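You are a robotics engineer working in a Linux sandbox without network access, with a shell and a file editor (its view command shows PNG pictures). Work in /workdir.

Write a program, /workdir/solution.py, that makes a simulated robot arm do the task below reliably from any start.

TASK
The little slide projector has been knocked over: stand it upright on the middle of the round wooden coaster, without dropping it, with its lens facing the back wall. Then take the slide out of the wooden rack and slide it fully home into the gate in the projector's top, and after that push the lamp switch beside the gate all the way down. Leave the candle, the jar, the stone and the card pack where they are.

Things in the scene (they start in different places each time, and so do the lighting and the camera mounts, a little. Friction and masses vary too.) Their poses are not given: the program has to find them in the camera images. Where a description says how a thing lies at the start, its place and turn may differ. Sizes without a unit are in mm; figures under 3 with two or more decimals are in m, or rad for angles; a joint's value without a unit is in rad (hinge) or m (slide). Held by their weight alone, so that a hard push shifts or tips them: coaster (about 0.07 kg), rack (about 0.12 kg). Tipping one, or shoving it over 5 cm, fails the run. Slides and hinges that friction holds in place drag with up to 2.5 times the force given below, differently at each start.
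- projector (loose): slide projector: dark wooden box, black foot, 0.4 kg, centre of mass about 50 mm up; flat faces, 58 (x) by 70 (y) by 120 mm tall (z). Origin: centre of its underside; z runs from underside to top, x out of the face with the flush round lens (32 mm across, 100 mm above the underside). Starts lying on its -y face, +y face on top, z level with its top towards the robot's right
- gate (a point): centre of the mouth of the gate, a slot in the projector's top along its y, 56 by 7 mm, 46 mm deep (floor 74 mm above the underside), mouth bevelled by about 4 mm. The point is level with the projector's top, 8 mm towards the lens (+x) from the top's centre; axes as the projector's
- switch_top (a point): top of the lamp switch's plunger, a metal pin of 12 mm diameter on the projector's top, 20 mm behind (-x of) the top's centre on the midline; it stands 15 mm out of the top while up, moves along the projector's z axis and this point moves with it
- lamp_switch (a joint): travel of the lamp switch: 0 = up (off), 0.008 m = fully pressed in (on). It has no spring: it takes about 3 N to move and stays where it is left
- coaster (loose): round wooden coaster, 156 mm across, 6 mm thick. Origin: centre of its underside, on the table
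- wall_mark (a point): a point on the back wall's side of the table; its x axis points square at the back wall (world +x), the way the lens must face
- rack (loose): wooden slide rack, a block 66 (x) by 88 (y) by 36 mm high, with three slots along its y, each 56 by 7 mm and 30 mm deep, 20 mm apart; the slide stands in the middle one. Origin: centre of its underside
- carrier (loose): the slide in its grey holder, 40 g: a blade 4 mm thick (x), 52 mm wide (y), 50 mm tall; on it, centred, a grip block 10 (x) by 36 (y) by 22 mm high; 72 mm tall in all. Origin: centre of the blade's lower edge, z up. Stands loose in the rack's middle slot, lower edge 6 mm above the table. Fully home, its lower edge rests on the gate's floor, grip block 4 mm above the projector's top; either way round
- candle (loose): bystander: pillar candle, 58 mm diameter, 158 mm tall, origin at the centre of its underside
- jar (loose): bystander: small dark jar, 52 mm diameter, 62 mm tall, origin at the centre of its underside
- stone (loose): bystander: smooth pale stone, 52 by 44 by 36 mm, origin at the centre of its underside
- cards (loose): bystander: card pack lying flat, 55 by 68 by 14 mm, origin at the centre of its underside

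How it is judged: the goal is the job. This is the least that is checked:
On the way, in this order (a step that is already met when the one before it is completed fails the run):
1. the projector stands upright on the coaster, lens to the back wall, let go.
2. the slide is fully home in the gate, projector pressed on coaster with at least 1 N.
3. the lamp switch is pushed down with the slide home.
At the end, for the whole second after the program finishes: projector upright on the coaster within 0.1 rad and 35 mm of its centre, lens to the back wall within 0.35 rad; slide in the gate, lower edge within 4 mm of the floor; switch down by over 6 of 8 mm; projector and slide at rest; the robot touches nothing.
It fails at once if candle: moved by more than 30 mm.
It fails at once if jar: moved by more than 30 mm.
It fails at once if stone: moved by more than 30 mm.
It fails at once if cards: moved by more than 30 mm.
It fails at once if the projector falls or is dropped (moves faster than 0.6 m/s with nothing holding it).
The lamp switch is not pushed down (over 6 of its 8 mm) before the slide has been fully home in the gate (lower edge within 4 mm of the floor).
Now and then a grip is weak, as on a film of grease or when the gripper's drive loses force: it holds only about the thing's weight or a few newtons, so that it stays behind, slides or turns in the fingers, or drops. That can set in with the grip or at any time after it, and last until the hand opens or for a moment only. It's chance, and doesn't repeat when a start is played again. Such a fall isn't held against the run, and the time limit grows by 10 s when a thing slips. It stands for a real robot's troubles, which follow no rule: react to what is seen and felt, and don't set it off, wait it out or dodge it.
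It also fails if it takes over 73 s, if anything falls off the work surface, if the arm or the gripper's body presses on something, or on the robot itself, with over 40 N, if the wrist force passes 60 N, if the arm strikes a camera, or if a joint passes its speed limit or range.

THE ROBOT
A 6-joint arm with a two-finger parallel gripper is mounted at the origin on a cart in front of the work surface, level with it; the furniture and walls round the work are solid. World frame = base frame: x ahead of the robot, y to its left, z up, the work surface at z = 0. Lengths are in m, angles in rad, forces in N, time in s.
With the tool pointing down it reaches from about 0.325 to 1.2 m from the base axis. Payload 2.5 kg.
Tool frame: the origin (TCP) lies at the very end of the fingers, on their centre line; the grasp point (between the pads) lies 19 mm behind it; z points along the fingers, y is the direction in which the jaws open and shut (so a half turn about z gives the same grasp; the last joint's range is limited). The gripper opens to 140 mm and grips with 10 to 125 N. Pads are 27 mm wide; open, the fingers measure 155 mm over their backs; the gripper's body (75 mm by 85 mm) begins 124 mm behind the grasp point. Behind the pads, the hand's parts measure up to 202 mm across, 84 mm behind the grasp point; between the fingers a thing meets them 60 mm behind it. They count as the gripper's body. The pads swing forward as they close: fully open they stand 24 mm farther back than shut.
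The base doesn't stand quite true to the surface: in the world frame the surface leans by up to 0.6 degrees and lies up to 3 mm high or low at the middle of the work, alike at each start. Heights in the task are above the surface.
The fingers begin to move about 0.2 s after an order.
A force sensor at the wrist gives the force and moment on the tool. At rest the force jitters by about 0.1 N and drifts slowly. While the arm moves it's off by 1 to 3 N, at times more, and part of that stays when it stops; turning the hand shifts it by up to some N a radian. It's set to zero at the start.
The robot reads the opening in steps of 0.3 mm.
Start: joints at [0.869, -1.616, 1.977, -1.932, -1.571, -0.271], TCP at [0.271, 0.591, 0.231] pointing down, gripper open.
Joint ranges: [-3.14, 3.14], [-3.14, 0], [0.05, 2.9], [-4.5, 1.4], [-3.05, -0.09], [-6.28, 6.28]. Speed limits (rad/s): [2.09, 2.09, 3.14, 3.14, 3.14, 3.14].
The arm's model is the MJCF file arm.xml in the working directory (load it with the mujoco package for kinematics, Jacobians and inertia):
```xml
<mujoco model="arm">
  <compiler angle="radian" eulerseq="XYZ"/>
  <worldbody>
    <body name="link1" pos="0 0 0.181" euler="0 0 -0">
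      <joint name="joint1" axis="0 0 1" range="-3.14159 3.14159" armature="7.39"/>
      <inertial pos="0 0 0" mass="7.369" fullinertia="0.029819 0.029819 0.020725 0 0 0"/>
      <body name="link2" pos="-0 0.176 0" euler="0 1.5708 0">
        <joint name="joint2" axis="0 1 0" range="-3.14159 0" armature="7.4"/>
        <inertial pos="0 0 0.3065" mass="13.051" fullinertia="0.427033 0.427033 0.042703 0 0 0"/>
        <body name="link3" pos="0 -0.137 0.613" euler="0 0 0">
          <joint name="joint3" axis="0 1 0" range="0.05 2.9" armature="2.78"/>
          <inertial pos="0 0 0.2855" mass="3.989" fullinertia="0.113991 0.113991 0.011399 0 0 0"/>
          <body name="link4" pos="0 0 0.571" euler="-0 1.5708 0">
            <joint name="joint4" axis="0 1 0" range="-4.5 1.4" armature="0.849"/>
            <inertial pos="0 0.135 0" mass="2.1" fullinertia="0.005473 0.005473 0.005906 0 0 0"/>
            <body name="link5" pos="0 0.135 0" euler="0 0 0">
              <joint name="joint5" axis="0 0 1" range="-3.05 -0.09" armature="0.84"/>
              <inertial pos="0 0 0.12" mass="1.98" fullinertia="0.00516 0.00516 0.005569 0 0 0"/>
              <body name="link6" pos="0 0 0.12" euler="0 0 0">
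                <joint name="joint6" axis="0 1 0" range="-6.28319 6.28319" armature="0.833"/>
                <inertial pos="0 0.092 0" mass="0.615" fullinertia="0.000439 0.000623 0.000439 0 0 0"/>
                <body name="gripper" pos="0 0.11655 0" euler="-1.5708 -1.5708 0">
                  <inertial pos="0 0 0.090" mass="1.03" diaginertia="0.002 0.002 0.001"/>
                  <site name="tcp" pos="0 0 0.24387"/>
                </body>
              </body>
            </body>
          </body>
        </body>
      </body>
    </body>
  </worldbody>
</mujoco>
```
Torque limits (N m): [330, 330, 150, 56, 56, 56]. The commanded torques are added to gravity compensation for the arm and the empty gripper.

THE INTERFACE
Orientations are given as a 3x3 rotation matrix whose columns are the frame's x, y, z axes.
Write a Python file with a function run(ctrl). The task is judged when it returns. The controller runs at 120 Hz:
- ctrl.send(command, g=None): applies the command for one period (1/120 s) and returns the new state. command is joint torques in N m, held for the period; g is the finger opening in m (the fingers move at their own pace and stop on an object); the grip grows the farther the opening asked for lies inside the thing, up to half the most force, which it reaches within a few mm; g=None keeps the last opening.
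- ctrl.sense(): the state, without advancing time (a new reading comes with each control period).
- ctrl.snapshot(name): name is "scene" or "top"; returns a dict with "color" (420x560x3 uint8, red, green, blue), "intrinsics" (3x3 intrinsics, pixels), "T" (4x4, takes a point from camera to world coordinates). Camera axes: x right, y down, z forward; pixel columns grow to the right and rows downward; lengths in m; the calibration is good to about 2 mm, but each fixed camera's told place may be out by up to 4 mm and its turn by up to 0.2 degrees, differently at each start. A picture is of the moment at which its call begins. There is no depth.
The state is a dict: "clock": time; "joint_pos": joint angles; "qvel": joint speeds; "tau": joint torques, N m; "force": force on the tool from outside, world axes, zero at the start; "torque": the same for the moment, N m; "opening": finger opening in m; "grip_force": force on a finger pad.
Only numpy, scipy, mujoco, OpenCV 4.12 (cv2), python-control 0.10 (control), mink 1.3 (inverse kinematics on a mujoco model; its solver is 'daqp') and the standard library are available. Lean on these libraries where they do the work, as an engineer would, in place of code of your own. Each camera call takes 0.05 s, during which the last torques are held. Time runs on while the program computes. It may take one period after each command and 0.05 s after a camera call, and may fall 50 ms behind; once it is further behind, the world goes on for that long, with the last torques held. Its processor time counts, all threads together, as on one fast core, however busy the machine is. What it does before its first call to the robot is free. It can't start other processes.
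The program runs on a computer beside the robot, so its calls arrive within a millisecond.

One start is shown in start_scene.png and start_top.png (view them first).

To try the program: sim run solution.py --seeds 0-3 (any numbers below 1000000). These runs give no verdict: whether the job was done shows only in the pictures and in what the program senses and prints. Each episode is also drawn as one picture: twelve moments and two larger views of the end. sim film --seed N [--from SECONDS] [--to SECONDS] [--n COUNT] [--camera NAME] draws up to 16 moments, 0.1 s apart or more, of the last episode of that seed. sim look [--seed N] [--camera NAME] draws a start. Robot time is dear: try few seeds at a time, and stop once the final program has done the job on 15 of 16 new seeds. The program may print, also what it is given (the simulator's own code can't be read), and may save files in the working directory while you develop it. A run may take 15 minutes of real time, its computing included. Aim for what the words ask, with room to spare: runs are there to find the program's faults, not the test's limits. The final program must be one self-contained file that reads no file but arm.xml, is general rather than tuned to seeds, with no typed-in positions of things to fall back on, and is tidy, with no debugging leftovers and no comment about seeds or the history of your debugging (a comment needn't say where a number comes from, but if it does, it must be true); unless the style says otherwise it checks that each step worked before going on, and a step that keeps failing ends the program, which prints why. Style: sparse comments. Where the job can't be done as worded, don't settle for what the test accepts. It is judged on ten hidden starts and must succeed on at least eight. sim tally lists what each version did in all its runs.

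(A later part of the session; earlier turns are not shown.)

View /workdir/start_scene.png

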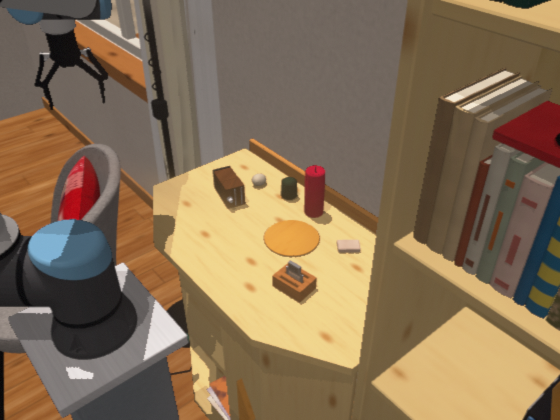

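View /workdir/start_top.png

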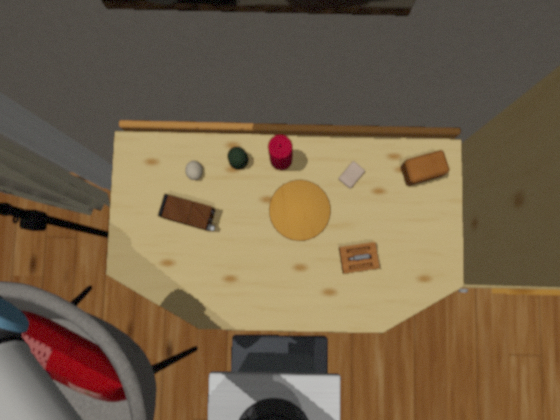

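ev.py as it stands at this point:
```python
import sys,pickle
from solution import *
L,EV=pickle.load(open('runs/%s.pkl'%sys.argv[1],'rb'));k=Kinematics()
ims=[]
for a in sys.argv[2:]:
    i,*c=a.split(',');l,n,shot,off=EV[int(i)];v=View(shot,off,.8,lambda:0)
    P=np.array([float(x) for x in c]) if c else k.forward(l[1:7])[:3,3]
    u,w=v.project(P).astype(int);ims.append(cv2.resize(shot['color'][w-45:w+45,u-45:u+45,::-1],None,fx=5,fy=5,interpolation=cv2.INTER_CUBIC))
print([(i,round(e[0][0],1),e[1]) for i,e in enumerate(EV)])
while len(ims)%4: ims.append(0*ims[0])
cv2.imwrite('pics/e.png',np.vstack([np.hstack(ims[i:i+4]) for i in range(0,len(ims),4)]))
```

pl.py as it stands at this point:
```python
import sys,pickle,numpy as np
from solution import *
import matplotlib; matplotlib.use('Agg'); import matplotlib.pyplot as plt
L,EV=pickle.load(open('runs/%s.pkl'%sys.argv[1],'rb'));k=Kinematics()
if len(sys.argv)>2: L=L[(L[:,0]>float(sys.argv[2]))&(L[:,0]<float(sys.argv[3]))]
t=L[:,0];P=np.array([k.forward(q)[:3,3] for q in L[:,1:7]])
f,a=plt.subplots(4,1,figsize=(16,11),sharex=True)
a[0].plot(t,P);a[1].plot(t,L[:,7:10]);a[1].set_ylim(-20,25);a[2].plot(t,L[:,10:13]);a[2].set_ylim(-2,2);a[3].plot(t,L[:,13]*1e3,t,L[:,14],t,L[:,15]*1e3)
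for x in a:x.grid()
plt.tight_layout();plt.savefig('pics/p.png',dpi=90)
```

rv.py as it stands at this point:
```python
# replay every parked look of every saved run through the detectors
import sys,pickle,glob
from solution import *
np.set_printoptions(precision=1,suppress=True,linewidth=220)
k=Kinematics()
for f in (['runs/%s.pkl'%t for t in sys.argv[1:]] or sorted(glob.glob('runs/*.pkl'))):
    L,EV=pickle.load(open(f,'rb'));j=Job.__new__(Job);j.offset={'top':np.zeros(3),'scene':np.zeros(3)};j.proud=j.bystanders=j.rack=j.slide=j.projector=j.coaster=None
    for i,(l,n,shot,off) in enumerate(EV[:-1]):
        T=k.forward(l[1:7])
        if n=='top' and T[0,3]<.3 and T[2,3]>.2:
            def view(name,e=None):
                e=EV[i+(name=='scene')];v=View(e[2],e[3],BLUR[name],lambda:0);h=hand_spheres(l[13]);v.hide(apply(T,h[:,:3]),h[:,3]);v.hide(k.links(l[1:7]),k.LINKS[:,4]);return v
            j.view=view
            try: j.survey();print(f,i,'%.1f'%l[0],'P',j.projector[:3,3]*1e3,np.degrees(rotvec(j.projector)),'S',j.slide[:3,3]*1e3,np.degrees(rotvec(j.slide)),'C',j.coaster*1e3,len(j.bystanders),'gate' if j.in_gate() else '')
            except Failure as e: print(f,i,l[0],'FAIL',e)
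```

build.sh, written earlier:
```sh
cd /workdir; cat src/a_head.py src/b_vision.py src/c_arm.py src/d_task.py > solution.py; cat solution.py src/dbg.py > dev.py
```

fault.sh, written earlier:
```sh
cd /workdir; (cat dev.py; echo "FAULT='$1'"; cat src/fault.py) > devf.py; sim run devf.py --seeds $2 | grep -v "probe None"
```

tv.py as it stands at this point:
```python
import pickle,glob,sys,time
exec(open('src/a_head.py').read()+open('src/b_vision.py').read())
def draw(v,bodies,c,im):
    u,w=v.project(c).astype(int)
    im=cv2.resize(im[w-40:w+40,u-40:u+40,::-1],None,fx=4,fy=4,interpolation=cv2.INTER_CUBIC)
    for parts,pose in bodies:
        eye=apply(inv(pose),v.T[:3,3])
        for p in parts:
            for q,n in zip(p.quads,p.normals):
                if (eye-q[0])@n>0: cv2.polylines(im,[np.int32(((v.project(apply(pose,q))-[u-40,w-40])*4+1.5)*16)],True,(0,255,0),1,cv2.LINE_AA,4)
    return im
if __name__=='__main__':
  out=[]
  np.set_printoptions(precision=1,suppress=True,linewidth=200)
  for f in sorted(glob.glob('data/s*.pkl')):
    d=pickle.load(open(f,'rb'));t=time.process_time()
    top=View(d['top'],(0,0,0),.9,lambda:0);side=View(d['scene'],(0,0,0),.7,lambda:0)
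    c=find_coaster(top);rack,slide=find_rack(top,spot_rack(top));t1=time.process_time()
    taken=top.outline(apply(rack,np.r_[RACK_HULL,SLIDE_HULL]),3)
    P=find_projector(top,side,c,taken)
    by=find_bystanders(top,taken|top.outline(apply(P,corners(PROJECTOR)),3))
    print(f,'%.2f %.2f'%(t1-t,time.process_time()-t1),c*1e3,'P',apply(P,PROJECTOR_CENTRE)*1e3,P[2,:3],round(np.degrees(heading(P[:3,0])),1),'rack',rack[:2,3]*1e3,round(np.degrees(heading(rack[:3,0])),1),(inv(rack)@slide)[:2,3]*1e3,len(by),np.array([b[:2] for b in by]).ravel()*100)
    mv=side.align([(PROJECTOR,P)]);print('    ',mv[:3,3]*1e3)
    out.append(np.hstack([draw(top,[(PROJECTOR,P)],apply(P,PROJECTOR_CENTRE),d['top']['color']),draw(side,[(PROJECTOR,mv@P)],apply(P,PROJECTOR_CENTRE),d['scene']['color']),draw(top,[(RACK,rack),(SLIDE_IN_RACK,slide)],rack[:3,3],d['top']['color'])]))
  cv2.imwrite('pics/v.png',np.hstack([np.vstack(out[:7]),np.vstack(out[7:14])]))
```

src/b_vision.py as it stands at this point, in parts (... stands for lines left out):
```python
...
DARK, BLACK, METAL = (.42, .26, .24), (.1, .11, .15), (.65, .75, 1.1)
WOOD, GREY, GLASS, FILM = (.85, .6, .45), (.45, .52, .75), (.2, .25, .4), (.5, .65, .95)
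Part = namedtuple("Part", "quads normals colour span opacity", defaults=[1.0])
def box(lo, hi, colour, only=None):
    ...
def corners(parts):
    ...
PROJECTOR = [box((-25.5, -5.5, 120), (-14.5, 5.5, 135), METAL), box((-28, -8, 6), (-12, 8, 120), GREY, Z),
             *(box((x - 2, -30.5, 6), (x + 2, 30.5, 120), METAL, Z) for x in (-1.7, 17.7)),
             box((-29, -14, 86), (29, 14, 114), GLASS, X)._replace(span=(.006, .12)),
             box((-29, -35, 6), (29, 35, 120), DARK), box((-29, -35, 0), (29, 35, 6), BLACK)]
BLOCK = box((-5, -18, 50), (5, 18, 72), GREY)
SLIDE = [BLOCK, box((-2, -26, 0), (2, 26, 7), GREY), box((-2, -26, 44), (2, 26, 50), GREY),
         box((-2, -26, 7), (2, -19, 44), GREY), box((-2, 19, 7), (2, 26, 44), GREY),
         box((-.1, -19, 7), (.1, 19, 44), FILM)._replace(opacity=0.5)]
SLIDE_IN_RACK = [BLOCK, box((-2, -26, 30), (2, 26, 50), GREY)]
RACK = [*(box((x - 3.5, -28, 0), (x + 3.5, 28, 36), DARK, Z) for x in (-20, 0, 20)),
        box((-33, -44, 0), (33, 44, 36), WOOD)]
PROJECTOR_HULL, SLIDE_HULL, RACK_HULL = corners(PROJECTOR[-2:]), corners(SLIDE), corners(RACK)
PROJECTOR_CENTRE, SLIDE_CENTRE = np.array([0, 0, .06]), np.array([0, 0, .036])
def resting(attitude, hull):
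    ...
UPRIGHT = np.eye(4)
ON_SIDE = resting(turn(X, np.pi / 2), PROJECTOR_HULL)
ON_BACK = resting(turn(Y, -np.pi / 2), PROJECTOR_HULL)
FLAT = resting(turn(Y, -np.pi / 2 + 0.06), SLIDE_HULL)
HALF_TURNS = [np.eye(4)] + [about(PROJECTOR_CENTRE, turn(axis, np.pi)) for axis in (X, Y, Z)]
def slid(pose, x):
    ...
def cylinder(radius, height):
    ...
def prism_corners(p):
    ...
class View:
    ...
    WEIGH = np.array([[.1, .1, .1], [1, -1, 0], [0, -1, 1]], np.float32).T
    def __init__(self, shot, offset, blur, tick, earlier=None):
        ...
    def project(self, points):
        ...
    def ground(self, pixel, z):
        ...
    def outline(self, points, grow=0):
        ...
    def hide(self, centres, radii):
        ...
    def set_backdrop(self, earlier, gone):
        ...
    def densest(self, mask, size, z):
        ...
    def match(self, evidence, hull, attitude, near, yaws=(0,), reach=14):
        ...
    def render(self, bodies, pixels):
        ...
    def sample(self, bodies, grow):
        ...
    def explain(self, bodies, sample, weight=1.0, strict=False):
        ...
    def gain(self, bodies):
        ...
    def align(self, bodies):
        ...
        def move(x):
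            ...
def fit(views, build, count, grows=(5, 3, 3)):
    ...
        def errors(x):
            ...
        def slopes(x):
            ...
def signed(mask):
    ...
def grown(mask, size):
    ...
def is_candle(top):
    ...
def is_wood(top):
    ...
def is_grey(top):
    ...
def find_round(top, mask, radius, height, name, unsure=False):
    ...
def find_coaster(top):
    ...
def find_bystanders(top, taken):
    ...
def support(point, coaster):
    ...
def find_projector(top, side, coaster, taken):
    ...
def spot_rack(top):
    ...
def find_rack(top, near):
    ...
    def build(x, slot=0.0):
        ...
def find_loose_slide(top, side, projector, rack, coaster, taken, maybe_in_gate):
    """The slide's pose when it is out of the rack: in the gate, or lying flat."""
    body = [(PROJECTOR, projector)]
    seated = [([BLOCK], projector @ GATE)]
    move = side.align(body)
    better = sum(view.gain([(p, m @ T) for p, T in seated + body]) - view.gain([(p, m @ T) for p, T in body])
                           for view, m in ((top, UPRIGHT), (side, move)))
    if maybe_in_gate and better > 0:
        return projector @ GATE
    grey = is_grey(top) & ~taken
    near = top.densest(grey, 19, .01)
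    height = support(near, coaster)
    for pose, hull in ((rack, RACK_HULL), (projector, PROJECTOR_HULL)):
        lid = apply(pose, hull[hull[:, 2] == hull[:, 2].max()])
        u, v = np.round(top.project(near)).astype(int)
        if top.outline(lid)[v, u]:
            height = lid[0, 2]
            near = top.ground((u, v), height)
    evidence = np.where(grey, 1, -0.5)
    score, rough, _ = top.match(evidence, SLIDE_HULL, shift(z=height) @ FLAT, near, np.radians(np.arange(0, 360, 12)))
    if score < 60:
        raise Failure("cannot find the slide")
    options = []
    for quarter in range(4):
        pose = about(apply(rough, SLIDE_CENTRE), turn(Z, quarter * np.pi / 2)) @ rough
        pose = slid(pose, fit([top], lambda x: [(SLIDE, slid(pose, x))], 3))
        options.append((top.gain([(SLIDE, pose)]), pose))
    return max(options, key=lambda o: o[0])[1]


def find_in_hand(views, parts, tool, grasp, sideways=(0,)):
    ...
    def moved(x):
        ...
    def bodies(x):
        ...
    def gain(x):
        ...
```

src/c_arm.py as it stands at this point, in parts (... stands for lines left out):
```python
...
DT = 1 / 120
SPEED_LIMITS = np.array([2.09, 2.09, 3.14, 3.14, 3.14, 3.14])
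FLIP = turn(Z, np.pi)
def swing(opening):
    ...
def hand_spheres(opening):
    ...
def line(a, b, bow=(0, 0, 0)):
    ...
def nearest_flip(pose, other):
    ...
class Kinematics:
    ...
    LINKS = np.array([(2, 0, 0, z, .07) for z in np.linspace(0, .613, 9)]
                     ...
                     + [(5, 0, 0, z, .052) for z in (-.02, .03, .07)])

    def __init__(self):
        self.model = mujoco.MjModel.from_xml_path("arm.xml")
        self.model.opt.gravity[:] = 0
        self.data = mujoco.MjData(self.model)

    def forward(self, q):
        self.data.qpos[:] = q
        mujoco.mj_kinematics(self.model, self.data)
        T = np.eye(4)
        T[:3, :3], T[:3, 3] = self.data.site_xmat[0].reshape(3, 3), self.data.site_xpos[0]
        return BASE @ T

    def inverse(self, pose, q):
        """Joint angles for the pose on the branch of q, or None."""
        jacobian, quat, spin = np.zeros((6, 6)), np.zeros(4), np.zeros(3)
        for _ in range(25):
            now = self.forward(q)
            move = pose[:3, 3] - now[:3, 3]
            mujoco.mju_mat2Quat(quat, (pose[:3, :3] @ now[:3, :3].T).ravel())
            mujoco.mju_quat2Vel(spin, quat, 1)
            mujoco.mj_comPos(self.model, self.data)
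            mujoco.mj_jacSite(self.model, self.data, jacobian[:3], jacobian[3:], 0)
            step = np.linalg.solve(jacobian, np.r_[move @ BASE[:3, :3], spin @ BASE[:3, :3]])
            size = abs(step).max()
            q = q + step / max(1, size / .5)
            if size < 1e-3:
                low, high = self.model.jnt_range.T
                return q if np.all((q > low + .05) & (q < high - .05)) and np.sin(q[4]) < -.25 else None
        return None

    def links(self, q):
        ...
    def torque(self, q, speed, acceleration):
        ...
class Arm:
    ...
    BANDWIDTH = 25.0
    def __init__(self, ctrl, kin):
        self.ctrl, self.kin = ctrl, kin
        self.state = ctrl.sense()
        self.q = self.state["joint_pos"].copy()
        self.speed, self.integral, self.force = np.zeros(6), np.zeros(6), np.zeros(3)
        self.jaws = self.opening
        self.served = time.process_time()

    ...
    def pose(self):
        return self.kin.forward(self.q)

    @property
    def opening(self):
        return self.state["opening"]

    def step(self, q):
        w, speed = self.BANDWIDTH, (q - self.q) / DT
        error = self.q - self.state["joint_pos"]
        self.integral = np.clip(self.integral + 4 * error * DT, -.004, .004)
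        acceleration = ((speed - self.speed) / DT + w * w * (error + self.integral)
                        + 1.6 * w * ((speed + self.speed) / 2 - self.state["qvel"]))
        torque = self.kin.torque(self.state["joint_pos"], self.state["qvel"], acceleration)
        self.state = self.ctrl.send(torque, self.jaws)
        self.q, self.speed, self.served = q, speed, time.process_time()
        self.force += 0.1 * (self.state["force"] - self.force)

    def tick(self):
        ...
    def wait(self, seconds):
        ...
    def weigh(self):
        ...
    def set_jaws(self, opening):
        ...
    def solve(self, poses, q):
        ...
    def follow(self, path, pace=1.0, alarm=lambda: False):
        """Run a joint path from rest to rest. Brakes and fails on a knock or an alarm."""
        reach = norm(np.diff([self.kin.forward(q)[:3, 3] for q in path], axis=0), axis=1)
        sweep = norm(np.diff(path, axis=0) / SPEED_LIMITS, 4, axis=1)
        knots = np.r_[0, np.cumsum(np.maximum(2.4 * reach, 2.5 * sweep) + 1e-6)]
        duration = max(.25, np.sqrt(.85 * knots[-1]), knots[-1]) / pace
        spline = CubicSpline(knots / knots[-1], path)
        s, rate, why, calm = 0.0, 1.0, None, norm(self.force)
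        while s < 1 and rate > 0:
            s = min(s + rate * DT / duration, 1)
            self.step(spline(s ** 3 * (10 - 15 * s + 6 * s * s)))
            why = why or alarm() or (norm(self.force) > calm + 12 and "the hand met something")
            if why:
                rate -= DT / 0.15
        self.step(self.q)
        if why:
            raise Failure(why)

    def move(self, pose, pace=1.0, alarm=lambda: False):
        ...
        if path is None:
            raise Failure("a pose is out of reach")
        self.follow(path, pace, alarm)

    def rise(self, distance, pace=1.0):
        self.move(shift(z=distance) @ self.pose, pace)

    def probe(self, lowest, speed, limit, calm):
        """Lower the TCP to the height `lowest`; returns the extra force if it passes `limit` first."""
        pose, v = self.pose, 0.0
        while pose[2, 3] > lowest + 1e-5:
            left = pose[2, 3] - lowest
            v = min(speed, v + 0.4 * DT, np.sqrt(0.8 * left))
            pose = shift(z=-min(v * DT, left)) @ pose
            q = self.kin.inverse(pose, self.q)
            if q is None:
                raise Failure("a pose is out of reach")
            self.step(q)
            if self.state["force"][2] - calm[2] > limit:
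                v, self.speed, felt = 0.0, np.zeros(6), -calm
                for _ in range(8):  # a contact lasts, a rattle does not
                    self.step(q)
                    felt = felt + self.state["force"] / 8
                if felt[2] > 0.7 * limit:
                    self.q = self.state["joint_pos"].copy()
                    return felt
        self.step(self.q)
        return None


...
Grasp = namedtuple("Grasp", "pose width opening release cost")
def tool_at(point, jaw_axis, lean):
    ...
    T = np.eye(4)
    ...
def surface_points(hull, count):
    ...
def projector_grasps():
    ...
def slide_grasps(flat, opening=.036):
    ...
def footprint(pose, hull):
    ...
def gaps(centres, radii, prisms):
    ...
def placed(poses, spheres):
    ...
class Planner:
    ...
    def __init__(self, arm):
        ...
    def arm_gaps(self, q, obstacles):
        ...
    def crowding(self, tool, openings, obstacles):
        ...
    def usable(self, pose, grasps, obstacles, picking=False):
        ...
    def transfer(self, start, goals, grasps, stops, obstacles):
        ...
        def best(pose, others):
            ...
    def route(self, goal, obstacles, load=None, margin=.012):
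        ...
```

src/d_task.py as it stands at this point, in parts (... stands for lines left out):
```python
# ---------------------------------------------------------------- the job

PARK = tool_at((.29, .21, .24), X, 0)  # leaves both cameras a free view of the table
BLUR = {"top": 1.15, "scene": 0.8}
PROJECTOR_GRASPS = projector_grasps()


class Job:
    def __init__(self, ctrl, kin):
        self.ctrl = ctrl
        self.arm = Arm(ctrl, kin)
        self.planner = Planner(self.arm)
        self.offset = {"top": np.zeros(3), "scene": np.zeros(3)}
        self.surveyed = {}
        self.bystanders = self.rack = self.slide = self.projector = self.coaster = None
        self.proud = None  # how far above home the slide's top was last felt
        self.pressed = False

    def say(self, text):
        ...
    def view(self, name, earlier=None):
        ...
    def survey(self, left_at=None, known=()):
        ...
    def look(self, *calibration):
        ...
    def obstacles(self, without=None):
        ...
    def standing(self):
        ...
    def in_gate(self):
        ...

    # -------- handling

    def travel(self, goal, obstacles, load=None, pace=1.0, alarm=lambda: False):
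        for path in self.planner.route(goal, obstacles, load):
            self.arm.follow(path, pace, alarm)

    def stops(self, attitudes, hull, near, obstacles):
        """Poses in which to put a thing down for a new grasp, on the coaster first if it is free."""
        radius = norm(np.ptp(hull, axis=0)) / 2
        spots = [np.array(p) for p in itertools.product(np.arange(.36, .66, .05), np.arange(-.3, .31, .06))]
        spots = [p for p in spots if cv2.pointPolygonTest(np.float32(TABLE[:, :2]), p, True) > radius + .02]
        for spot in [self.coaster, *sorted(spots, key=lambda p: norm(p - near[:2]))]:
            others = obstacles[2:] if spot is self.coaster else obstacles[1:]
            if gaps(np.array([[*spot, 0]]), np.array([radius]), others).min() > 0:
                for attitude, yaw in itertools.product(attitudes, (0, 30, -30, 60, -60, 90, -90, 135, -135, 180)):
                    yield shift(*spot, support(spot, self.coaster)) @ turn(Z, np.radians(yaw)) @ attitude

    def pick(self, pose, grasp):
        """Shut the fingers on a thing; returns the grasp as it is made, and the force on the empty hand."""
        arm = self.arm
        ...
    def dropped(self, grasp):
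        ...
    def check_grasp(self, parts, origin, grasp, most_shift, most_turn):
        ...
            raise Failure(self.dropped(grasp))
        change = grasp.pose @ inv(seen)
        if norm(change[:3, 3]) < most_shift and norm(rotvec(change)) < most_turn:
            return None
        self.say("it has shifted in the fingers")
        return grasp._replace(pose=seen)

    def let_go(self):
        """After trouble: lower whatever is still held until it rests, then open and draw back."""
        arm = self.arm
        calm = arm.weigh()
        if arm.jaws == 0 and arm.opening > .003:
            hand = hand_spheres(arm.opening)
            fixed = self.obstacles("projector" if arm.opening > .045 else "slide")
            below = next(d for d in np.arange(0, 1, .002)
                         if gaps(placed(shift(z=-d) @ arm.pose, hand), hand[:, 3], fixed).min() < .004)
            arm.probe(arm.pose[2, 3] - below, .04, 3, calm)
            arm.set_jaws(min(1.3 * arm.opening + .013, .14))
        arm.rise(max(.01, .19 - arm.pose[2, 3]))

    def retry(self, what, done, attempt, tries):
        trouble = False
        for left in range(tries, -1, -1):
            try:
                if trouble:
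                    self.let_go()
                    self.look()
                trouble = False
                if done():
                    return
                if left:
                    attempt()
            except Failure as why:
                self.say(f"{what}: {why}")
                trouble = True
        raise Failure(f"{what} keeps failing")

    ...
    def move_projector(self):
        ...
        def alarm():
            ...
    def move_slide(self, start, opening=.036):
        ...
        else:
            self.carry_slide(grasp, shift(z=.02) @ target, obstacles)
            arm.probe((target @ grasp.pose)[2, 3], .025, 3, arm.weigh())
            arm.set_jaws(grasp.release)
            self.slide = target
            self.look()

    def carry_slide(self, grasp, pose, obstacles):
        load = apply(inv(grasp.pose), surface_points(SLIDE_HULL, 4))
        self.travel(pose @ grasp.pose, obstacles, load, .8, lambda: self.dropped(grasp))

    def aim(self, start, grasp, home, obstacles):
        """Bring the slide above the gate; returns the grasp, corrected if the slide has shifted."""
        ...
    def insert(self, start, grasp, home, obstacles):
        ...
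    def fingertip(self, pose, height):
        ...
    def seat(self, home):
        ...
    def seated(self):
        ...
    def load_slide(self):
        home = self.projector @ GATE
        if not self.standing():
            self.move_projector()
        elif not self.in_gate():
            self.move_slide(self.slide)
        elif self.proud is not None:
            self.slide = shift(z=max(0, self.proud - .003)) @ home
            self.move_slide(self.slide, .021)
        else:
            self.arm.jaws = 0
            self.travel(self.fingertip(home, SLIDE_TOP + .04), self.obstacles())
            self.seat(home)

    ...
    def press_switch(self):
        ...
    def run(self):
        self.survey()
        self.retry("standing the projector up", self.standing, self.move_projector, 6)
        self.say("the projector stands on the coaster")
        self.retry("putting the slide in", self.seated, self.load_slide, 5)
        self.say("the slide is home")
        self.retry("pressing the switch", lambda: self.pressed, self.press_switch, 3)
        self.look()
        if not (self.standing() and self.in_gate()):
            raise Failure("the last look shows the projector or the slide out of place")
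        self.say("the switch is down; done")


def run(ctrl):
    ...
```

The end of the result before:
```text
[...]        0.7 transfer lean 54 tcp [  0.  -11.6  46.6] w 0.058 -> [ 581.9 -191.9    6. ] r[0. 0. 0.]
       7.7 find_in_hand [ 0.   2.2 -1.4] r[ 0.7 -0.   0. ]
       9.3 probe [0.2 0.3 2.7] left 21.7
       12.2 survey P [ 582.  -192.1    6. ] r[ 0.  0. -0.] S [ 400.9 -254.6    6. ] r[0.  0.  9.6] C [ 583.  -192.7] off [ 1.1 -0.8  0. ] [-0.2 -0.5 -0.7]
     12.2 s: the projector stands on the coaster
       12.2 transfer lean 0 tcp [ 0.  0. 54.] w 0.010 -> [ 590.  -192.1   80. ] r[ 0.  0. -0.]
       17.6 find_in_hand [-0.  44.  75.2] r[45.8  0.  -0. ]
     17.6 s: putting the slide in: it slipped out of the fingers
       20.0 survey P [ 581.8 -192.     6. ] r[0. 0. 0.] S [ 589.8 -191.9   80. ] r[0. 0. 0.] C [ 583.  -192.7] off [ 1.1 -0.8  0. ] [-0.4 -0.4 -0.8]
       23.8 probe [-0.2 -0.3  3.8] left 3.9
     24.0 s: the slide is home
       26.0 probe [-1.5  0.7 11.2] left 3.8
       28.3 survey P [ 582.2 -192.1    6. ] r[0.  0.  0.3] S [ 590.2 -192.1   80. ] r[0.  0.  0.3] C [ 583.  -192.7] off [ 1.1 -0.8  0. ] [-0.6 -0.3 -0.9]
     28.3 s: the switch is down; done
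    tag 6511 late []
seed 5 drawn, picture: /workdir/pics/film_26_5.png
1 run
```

```bash
cd /workdir; sh fault.sh drop0.25 8 | tail -n +8; sh fault.sh drop0.15 10 | tail -n +8
```

```text
       11.5 survey P [452.   16.1   6. ] r[0. 0. 0.] S [ 473.5 -266.     6. ] r[ 0.   0.  -8.5] C [452.   16.6] off [0.3 0.4 0. ] [-3.5  1.  -2.2]
     11.5 s: the projector stands on the coaster
       11.5 transfer lean 0 tcp [ 0.  0. 54.] w 0.010 -> [460.   16.1  80. ] r[0. 0. 0.]
     15.5 s: putting the slide in: it slipped out of the fingers
       17.6 survey P [452.   16.1   6. ] r[ 0.   0.  -0.1] S [549.8 -59.1   2. ] r[-33.7 -81.8 -35.7] C [452.   16.6] off [0.3 0.4 0. ] [-3.6  1.1 -2.1]
     17.6 s: putting the slide in: there is no room to grasp it
       19.2 survey P [452.   16.1   6. ] r[ 0.   0.  -0.2] S [549.5 -59.1   2. ] r[-33.9 -81.7 -36. ] C [452.   16.6] off [0.3 0.4 0. ] [-3.6  1.2 -2.1]
     19.2 s: putting the slide in: there is no room to grasp it
       20.8 survey P [452.   16.1   6. ] r[ 0.   0.  -0.2] S [549.7 -59.    2. ] r[-33.7 -81.8 -35.8] C [452.   16.6] off [0.3 0.4 0. ] [-3.6  1.1 -2.1]
     20.8 s: putting the slide in: there is no room to grasp it
       22.4 survey P [452.   16.1   6. ] r[ 0.   0.  -0.2] S [549.9 -59.1   2. ] r[-33.6 -81.8 -35.7] C [452.   16.6] off [0.3 0.4 0. ] [-3.7  1.2 -2.1]
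     22.4 s: putting the slide in: there is no room to grasp it
       23.9 survey P [452.   16.1   6. ] r[ 0.   0.  -0.2] S [549.8 -58.9   2. ] r[-33.6 -81.8 -35.7] C [452.   16.6] off [0.3 0.4 0. ] [-3.7  1.2 -2.1]
     23.9 s: giving up: putting the slide in keeps failing
    tag 5368 late []
seed 8 drawn, picture: /workdir/pics/film_27_8.png
1 run
       12.5 survey P [ 543.8 -138.5    6. ] r[0. 0. 0.] S [ 431.2 -318.6    6. ] r[0.  0.  5.9] C [ 543.1 -140.6] off [-0.5 -2.2  0. ] [-2.2 -2.1 -4.1]
     12.5 s: the projector stands on the coaster
       12.5 transfer lean 0 tcp [ 0.  0. 54.] w 0.010 -> [ 551.8 -138.5   80. ] r[0. 0. 0.]
     16.6 s: putting the slide in: it slipped out of the fingers
       19.3 survey P [ 543.8 -138.5    6. ] r[ 0.   0.  -0.1] S [ 439.7 -317.6    6. ] r[0.  0.  5.8] C [ 543.1 -140.6] off [-0.5 -2.2  0. ] [-2.1 -2.3 -4.2]
       19.3 transfer lean 0 tcp [ 0.  0. 54.] w 0.010 -> [ 551.8 -138.5   80. ] r[ 0.   0.  -0.1]
     22.1 s: putting the slide in: the fingers missed it
       25.2 survey P [ 543.8 -138.5    6. ] r[ 0.  0. -0.] S [ 542.3 -100.8  128. ] r[ 62.5 -69.3  66.4] C [ 543.1 -140.6] off [-0.5 -2.2  0. ] [-2.1 -2.2 -4.2]
       25.3 transfer lean 45 tcp [ 5.4  0.  52.4] w 0.036 -> [ 551.8 -138.5  100. ] r[  0.   0. 180.]
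     28.1 s: putting the slide in: the fingers missed it
       31.2 survey P [ 543.8 -138.5    6. ] r[ 0.  0. -0.] S [542.1 -99.5 128. ] r[ 63.3 -68.8  67.2] C [ 543.1 -140.6] off [-0.5 -2.2  0. ] [-2.1 -2.3 -4.2]
       31.2 transfer lean 45 tcp [ 5.4  0.  52.4] w 0.036 -> [ 551.8 -138.5  100. ] r[  0.   0. 180.]
     34.1 s: putting the slide in: the fingers missed it
       37.2 survey P [ 543.8 -138.5    6. ] r[0. 0. 0.] S [ 542.2 -100.9  128. ] r[ 62.4 -69.4  66.3] C [ 543.1 -140.6] off [-0.5 -2.2  0. ] [-2.1 -2.2 -4.2]
       37.2 transfer lean 45 tcp [ 5.4  0.  52.4] w 0.036 -> [ 551.8 -138.5  100. ] r[  -0.   -0. -180.]
     40.1 s: putting the slide in: the fingers missed it
       43.2 survey P [ 543.8 -138.5    6. ] r[ 0.  0. -0.] S [ 542.4 -100.   128. ] r[ 62.9 -69.1  66.8] C [ 543.1 -140.6] off [-0.5 -2.2  0. ] [-2.1 -2.3 -4.2]
     43.2 s: giving up: putting the slide in keeps failing
    tag 8989 late []
seed 10 drawn, picture: /workdir/pics/film_28_10.png
1 run
```

```bash
cd /workdir; python ev.py 5368 7,.53,-.08,.0 8,.53,-.08,0 >/dev/null; cp pics/e.png pics/e0.png; python ev.py 8989 7,.44,-.31,.04 8,.44,-.31,.04 9,.44,-.31,.04 10,.44,-.31,.04;  python -c "
import cv2,numpy as np
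cv2.imwrite('pics/e.png',np.vstack([cv2.imread('pics/e%s.png'%i) for i in (0,'')]))"
```

View /workdir/pics/e.png

```text
[(0, np.float64(0.1), 'top'), (1, np.float64(0.3), 'scene'), (2, np.float64(7.0), 'top'), (3, np.float64(7.2), 'scene'), (4, np.float64(11.9), 'top'), (5, np.float64(12.1), 'scene'), (6, np.float64(18.7), 'top'), (7, np.float64(18.9), 'scene'), (8, np.float64(24.5), 'top'), (9, np.float64(24.7), 'scene'), (10, np.float64(30.4), 'top'), (11, np.float64(30.6), 'scene'), (12, np.float64(36.4), 'top'), (13, np.float64(36.6), 'scene'), (14, np.float64(42.4), 'top'), (15, np.float64(42.6), 'scene')]
```

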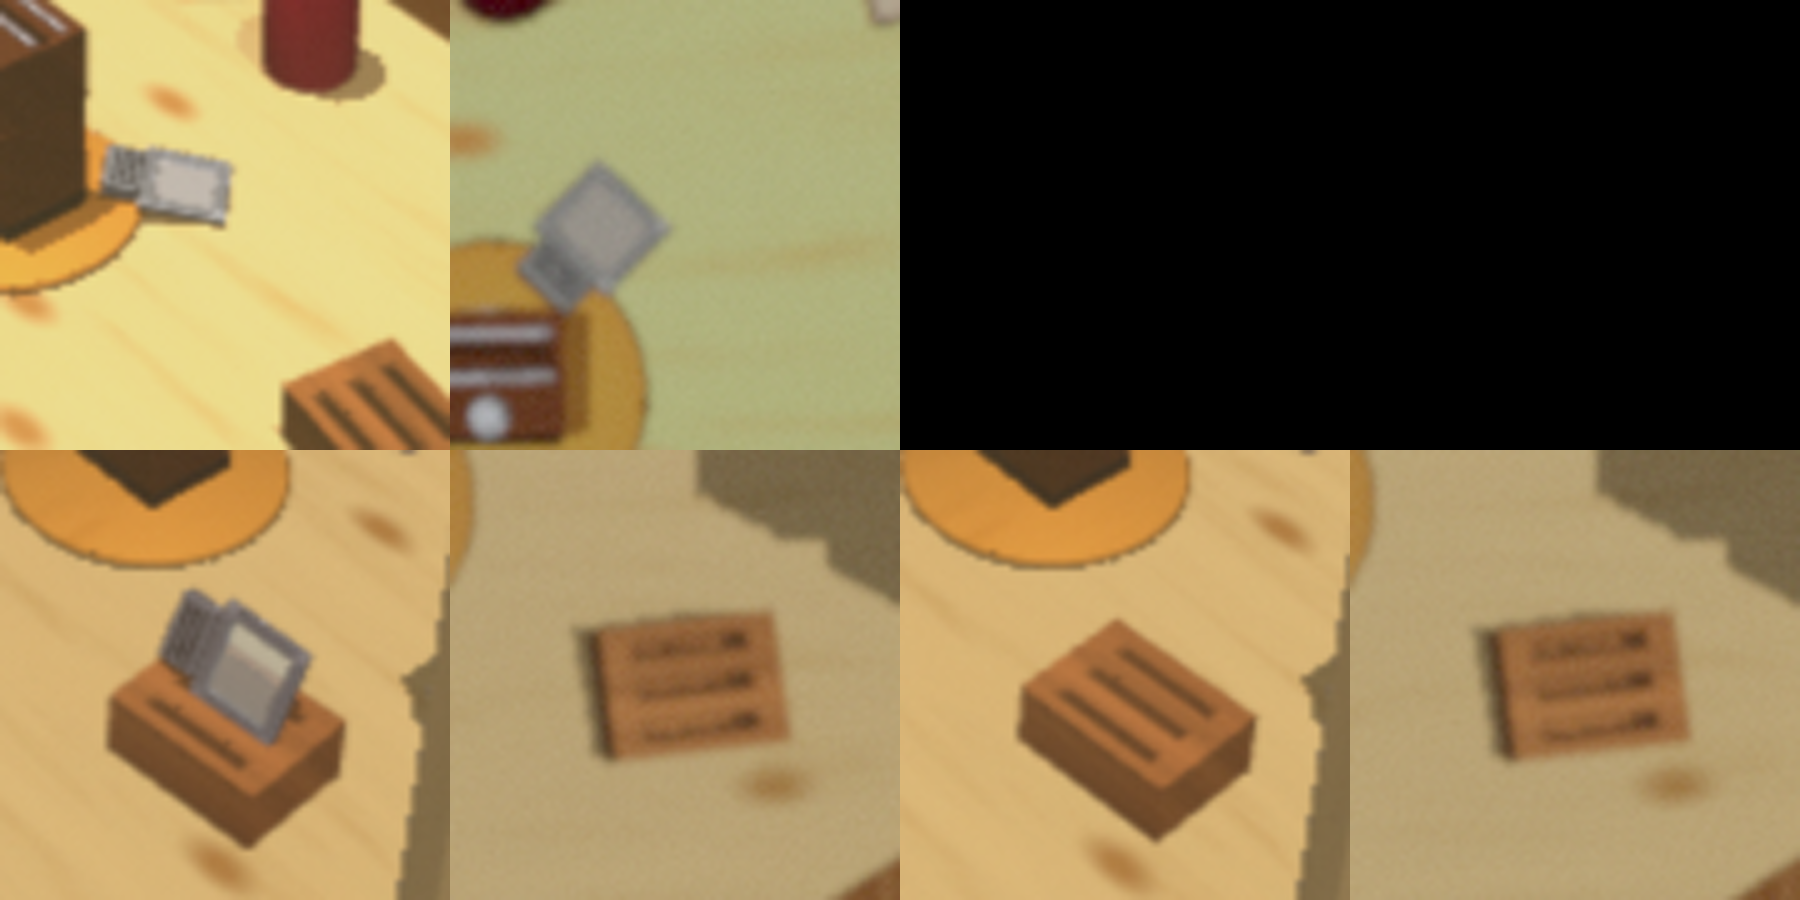

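```bash
cd /workdir; python pl.py 8989 19 28
```

View /workdir/pics/film_28_10.png

View /workdir/pics/p.png

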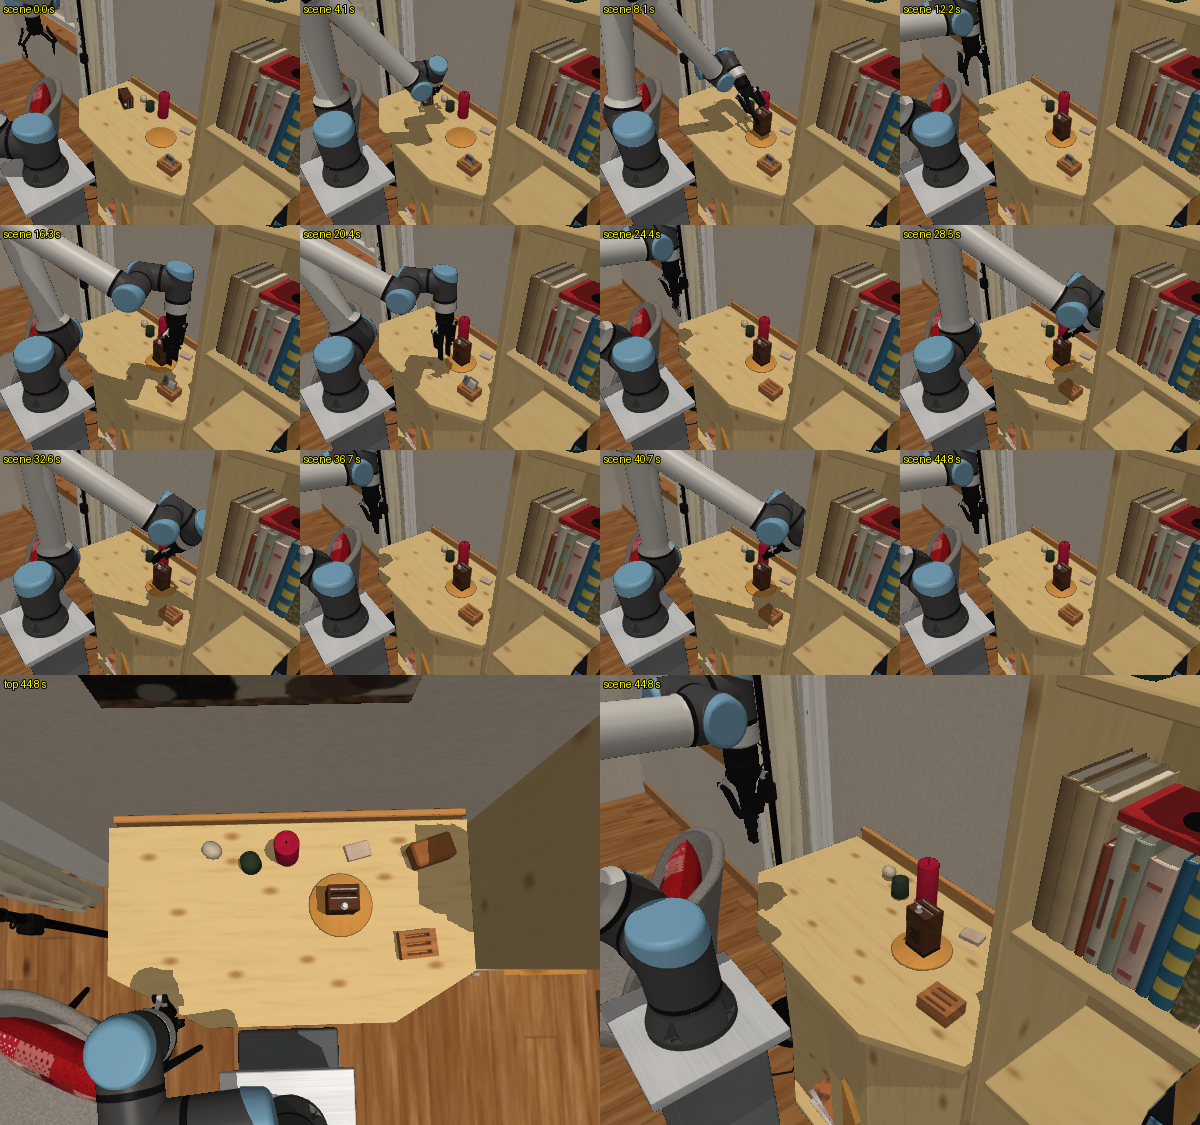

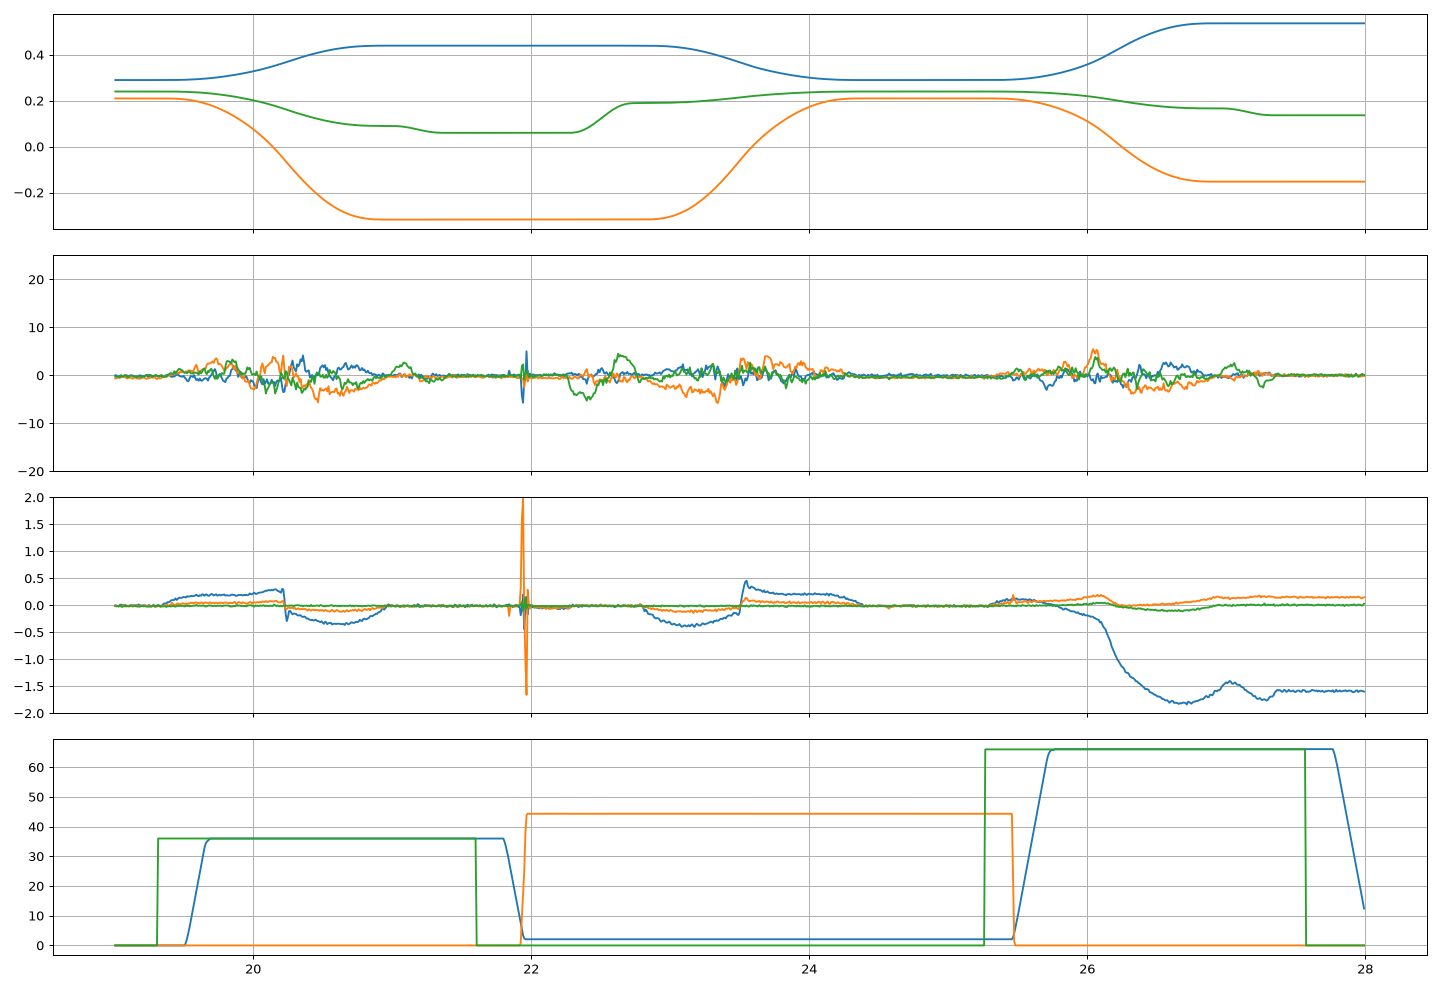

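```bash
cd /workdir; python - <<'E'
s=open('src/b_vision.py').read()
s=s.replace("""    grey = is_grey(top) & ~taken
""","""    fittings = [top.outline(apply(projector, corners([part])), 2) for part in PROJECTOR[:4]]
    taken = np.any([taken, *fittings], axis=0)
    grey = is_grey(top) & ~taken
""").replace("evidence = np.where(grey, 1, -0.5)","evidence = np.where(grey, 1, -0.4 * ~taken)").replace("if score < 60:","if score < 100:")
s=s.replace("""    height = support(near, coaster)
    for pose, hull""","""    height = support(near, coaster)
    for pose, hull""")
open('src/b_vision.py','w').write(s)

s=open('src/c_arm.py').read()
s=s.replace("np.maximum(2.4 * reach, 2.5 * sweep)","np.hypot(1.7 * reach, 2.2 * sweep)")
s=s.replace("""    def forward(self, q):""","""    def jacobian(self, q):
        self.forward(q)
        jacobian = np.zeros((6, 6))
        mujoco.mj_comPos(self.model, self.data)
        mujoco.mj_jacSite(self.model, self.data, jacobian[:3], jacobian[3:], 0)
        return jacobian

    def forward(self, q):""")
s=s.replace("""            mujoco.mj_comPos(self.model, self.data)
            mujoco.mj_jacSite(self.model, self.data, jacobian[:3], jacobian[3:], 0)
            step = np.linalg.solve(jacobian,""","""            step = np.linalg.solve(self.jacobian(q),""").replace("jacobian, quat, spin = np.zeros((6, 6)), np.zeros(4)","quat, spin = np.zeros(4)")
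s=s.replace("""        self.jaws = self.opening
""","""        self.jaws = self.opening
        self.press = 0.0  # if set, the hand bears down with this force instead of keeping its height
""")
s=s.replace("""        self.integral = np.clip(""","""        bearing = 0
        if self.press:
            jacobian = self.kin.jacobian(self.state["joint_pos"])
            error -= np.linalg.inv(jacobian)[:, 2] * (jacobian[2] @ error)
            bearing = -self.press * jacobian[2]
        self.integral = np.clip(""").replace("self.ctrl.send(torque, self.jaws)","self.ctrl.send(torque + bearing, self.jaws)")
s=s.replace("""    def step(self, q):""","""    @property
    def holding(self):
        return self.jaws == 0 and self.opening > .0005

    def step(self, q):""")
s=s.replace("""    def probe(""","""    def rub(self, move, force):
        \"\"\"Move sideways while bearing down.\"\"\"
        self.press = force
        try:
            self.wait(0.2)
            self.move(shift(*move) @ self.pose, 0.3)
        finally:
            self.press, self.q = 0.0, self.state["joint_pos"].copy()

    def probe(""")
open('src/c_arm.py','w').write(s)

s=open('src/d_task.py').read()
a=s.index("    def stops(");b=s.index("    def pick(")
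s=s[:a]+'''    def stops(self, attitudes, hull, near, obstacles):
        """Poses in which to put a thing down for a new grasp, on the coaster first if it is free."""
        radius = norm(np.ptp(hull, axis=0)) / 2
        for spot in [self.coaster, *sorted(SPOTS, key=lambda p: norm(p - near[:2]))]:
            if room(spot, obstacles[2:] if spot is self.coaster else obstacles[1:]) > radius:
                for attitude, yaw in itertools.product(attitudes, (0, 30, -30, 60, -60, 90, -90, 135, -135, 180)):
                    yield shift(*spot, support(spot, self.coaster)) @ turn(Z, np.radians(yaw)) @ attitude

'''+s[b:]
s=s.replace('''PROJECTOR_GRASPS = projector_grasps()
''','''PROJECTOR_GRASPS = projector_grasps()
SPOTS = np.array(list(itertools.product(np.arange(.36, .66, .05), np.arange(-.3, .31, .06))))


def room(spot, prisms):
    """How far a spot on the table is from the nearest prism or from the table's edge."""
    edge = cv2.pointPolygonTest(np.float32(TABLE[:, :2]), (float(spot[0]), float(spot[1])), True) - .02
    return min(edge, gaps(np.array([[*spot[:2], -1]]), np.zeros(1), prisms).min())
''')
a=s.index("    def let_go(");b=s.index("    def retry(")
s=s[:a]+'''    def let_go(self):
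        """After trouble: put down whatever is still held, and draw back."""
        arm = self.arm
        arm.wait(0.2)
        obstacles = self.obstacles("projector" if arm.opening > .045 else "slide")
        if arm.holding and arm.opening <= .045:  # the slide goes to the open table, leaning so that it falls flat
            spot = max(SPOTS, key=lambda p: min(room(p, obstacles[1:]), .13) - .1 * norm(p - arm.pose[:2, 3]))
            reach = np.array(list(itertools.product((-.06, 0, .06), (0,), (0, .06))))
            tool = nearest_flip(about([*spot, .1], turn(X, -.5)) @ tool_at([*spot, .1], Y, 0), arm.pose)
            self.travel(tool, obstacles, reach, .8)
        if arm.holding:
            hand = hand_spheres(arm.opening)
            below = next(d for d in np.arange(0, 1, .002)
                         if gaps(placed(shift(z=-d) @ arm.pose, hand), hand[:, 3], obstacles).min() < .008)
            arm.probe(arm.pose[2, 3] - below, .035, 2.5, arm.weigh())
            arm.set_jaws(min(arm.opening + .03, .14))
        arm.rise(max(.01, .17 - arm.pose[2, 3]))

'''+s[b:]
s=s.replace('''    def carry_slide(''','''    def drag_slide(self):
        """Pull the fallen slide into the open with a fingertip."""
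        arm, obstacles = self.arm, self.obstacles("slide")
        centre = apply(self.slide, SLIDE_CENTRE)

        def merit(move):
            rooms = [room(centre + s * move, obstacles[1:]) for s in np.linspace(0, 1, 7)]
            return min(rooms[-1], .11) - .15 * norm(move) - 3 * (rooms[0] - min(rooms))

        move = max((length * turn(Z, a)[:3, 0] for length in (.05, .08, .12, .16)
                    for a in np.radians(np.arange(0, 360, 15))), key=merit)
        tools = [tool_at([*apply(self.slide, np.array([0, 0, z]))[:2], .022], turn(Z, yaw)[:3, 1], lean)
                 for z in (.034, .022, .012) for lean in (0, 15, -15, 30, -30) for yaw in np.radians((90, 0, 45, 135))]
        costs = [max(self.planner.crowding(shift(*s * move) @ tool, [0.0], obstacles) for s in (0, .5, 1))
                 + .01 * i for i, tool in enumerate(tools)]
        if min(costs) == np.inf:
            raise Failure("it lies out of the fingers' reach")
        tool = tools[np.argmin(costs)]
        arm.jaws = 0
        self.travel(shift(z=.02) @ tool, obstacles)
        arm.probe(0, .025, 2, arm.weigh())
        arm.rub(move, 5)
        arm.rise(.04)
        self.slide = shift(*move) @ self.slide
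        self.look()

    def carry_slide(''')
s=s.replace('''        elif not self.in_gate():
            self.move_slide(self.slide)''','''        elif self.slide[2, 2] < .5 and self.slide[2, 3] < .02 and \\
                room(apply(self.slide, SLIDE_CENTRE), self.obstacles("slide")[1:]) < .055:
            self.drag_slide()
        elif not self.in_gate():
            self.move_slide(self.slide)''').replace("self.load_slide, 5","self.load_slide, 7")
open('src/d_task.py','w').write(s)
E
sh build.sh; python rv.py 5368 8989;  sh fault.sh drop0.25 8 | tail -n +8; sh fault.sh drop0.15 10 | tail -n +8
```

```text
runs/5368.pkl 0 0.1 P [442.2 314.1  35. ] [87.9 22.7 22.7] S [ 473.2 -266.4    6. ] [ 0.   0.  -8.4] C [451.8  16.2] 4 
runs/5368.pkl 4 11.0 P [451.8  15.7   6. ] [ 0.   0.  -0.4] S [ 473.2 -266.4    6. ] [ 0.   0.  -8.5] C [451.8  16.2] 4 
runs/5368.pkl 6 16.9 P [452.   16.1   6. ] [ 0.   0.  -0.1] S [549.8 -59.1   2. ] [-33.7 -81.8 -35.7] C [452.   16.6] 4 
runs/5368.pkl 8 18.4 P [452.   16.1   6. ] [ 0.   0.  -0.2] S [549.5 -59.1   2. ] [-33.9 -81.7 -36. ] C [452.   16.6] 4 
runs/5368.pkl 10 20.1 P [452.   16.1   6. ] [ 0.   0.  -0.2] S [549.7 -59.    2. ] [-33.7 -81.8 -35.8] C [452.   16.6] 4 
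runs/5368.pkl 12 21.7 P [452.   16.1   6. ] [ 0.   0.  -0.2] S [549.9 -59.1   2. ] [-33.6 -81.8 -35.7] C [452.   16.6] 4 
runs/5368.pkl 14 23.2 P [452.   16.1   6. ] [ 0.   0.  -0.2] S [549.8 -58.9   2. ] [-33.6 -81.8 -35.7] C [452.   16.6] 4 
runs/8989.pkl 0 0.1 P [596.7 275.   35. ] [ 89.1 -15.  -15. ] S [ 431.7 -316.4    6. ] [0.  0.  5.9] C [ 543.7 -138.4] 4 
runs/8989.pkl 4 11.9 P [ 544.4 -136.3    6. ] [0. 0. 0.] S [ 431.8 -316.4    6. ] [0.  0.  5.9] C [ 543.7 -138.4] 4 
runs/8989.pkl 6 18.7 P [ 543.8 -138.5    6. ] [ 0.   0.  -0.1] S [ 439.4 -317.3    6. ] [0.  0.  5.8] C [ 543.1 -140.6] 4 
runs/8989.pkl 8 24.5 FAIL cannot find the slide
runs/8989.pkl 10 30.45 FAIL cannot find the slide
runs/8989.pkl 12 36.4333 FAIL cannot find the slide
runs/8989.pkl 14 42.4167 FAIL cannot find the slide
       11.3 survey P [452.   16.1   6. ] r[0. 0. 0.] S [ 473.4 -266.     6. ] r[ 0.   0.  -8.4] C [452.   16.7] off [0.2 0.4 0. ] [-3.6  1.  -2.2]
     11.3 s: the projector stands on the coaster
       11.3 transfer lean 0 tcp [ 0.  0. 54.] w 0.010 -> [460.   16.1  80. ] r[0. 0. 0.]
     15.4 s: putting the slide in: it slipped out of the fingers
       17.4 survey P [452.   16.1   6. ] r[ 0.   0.  -0.4] S [532.8 -73.2   2. ] r[-39.4 -79.9 -41.8] C [452.   16.7] off [0.2 0.4 0. ] [-3.6  1.1 -2.1]
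       21.1 probe [-1.2  0.7  5.4] left 11.2
       25.1 survey P [451.9  16.1   6. ] r[ 0.   0.  -0.6] S [553.7 -95.6   2. ] r[-40.6 -79.5 -43.1] C [452.   16.7] off [0.2 0.4 0. ] [-3.6  1.  -2.1]
       28.3 probe [-1.4  0.3  5.7] left 6.6
       31.9 survey P [451.9  16.1   6. ] r[ 0.   0.  -0.6] S [ 589.4 -131.2    2. ] r[-40.8 -79.5 -43.4] C [452.   16.7] off [0.2 0.4 0. ] [-3.6  1.  -2.2]
       31.9 transfer lean 90 tcp [-4.3  0.  66.5] w 0.036 -> [ 646. -120.    2.] r[  0.  -86.6   0. ]
     35.6 s: putting the slide in: there is no clear path
     35.9 s: putting the slide in: there is no clear path
     36.1 s: putting the slide in: there is no clear path
     36.4 s: putting the slide in: there is no clear path
     36.6 s: putting the slide in: there is no clear path
     36.6 s: giving up: putting the slide in keeps failing
    tag 5368 late []
seed 8 drawn, picture: /workdir/pics/film_29_8.png
1 run
       12.5 survey P [ 543.8 -138.5    6. ] r[0. 0. 0.] S [ 431.2 -318.6    6. ] r[0.  0.  5.9] C [ 543.1 -140.6] off [-0.6 -2.2  0. ] [-2.2 -2.1 -4.2]
     12.5 s: the projector stands on the coaster
       12.5 transfer lean 0 tcp [ 0.  0. 54.] w 0.010 -> [ 551.8 -138.5   80. ] r[0. 0. 0.]
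     16.7 s: putting the slide in: it slipped out of the fingers
       19.5 survey P [ 543.8 -138.5    6. ] r[ 0.  0. -0.] S [ 428.5 -333.8    6. ] r[0.  0.  5.7] C [ 543.1 -140.6] off [-0.6 -2.2  0. ] [-2.1 -2.3 -4.2]
       19.5 transfer lean 0 tcp [ 0.  0. 54.] w 0.010 -> [ 551.8 -138.5   80. ] r[ 0.  0. -0.]
       24.8 find_in_hand [-0.  18.2 12.1] r[17.8  0.  -0. ]
     24.8 s: it has shifted in the fingers
       25.8 find_in_hand [ 0.  -0.4  2.3] r[-0.6 -0.  -0. ]
       31.1 probe [0.1 0.2 3.1] left 3.9
     31.3 s: the slide is home
       33.3 probe [-2.2  1.1 10.7] left 3.8
       35.3 survey P [ 544.  -138.5    6. ] r[ 0.   0.  -0.3] S [ 552.  -138.5   80. ] r[ 0.   0.  -0.3] C [ 543.1 -140.6] off [-0.6 -2.2  0. ] [-2.5 -2.3 -4.6]
     35.3 s: the switch is down; done
    tag 8989 late []
seed 10 drawn, picture: /workdir/pics/film_30_10.png
1 run
```

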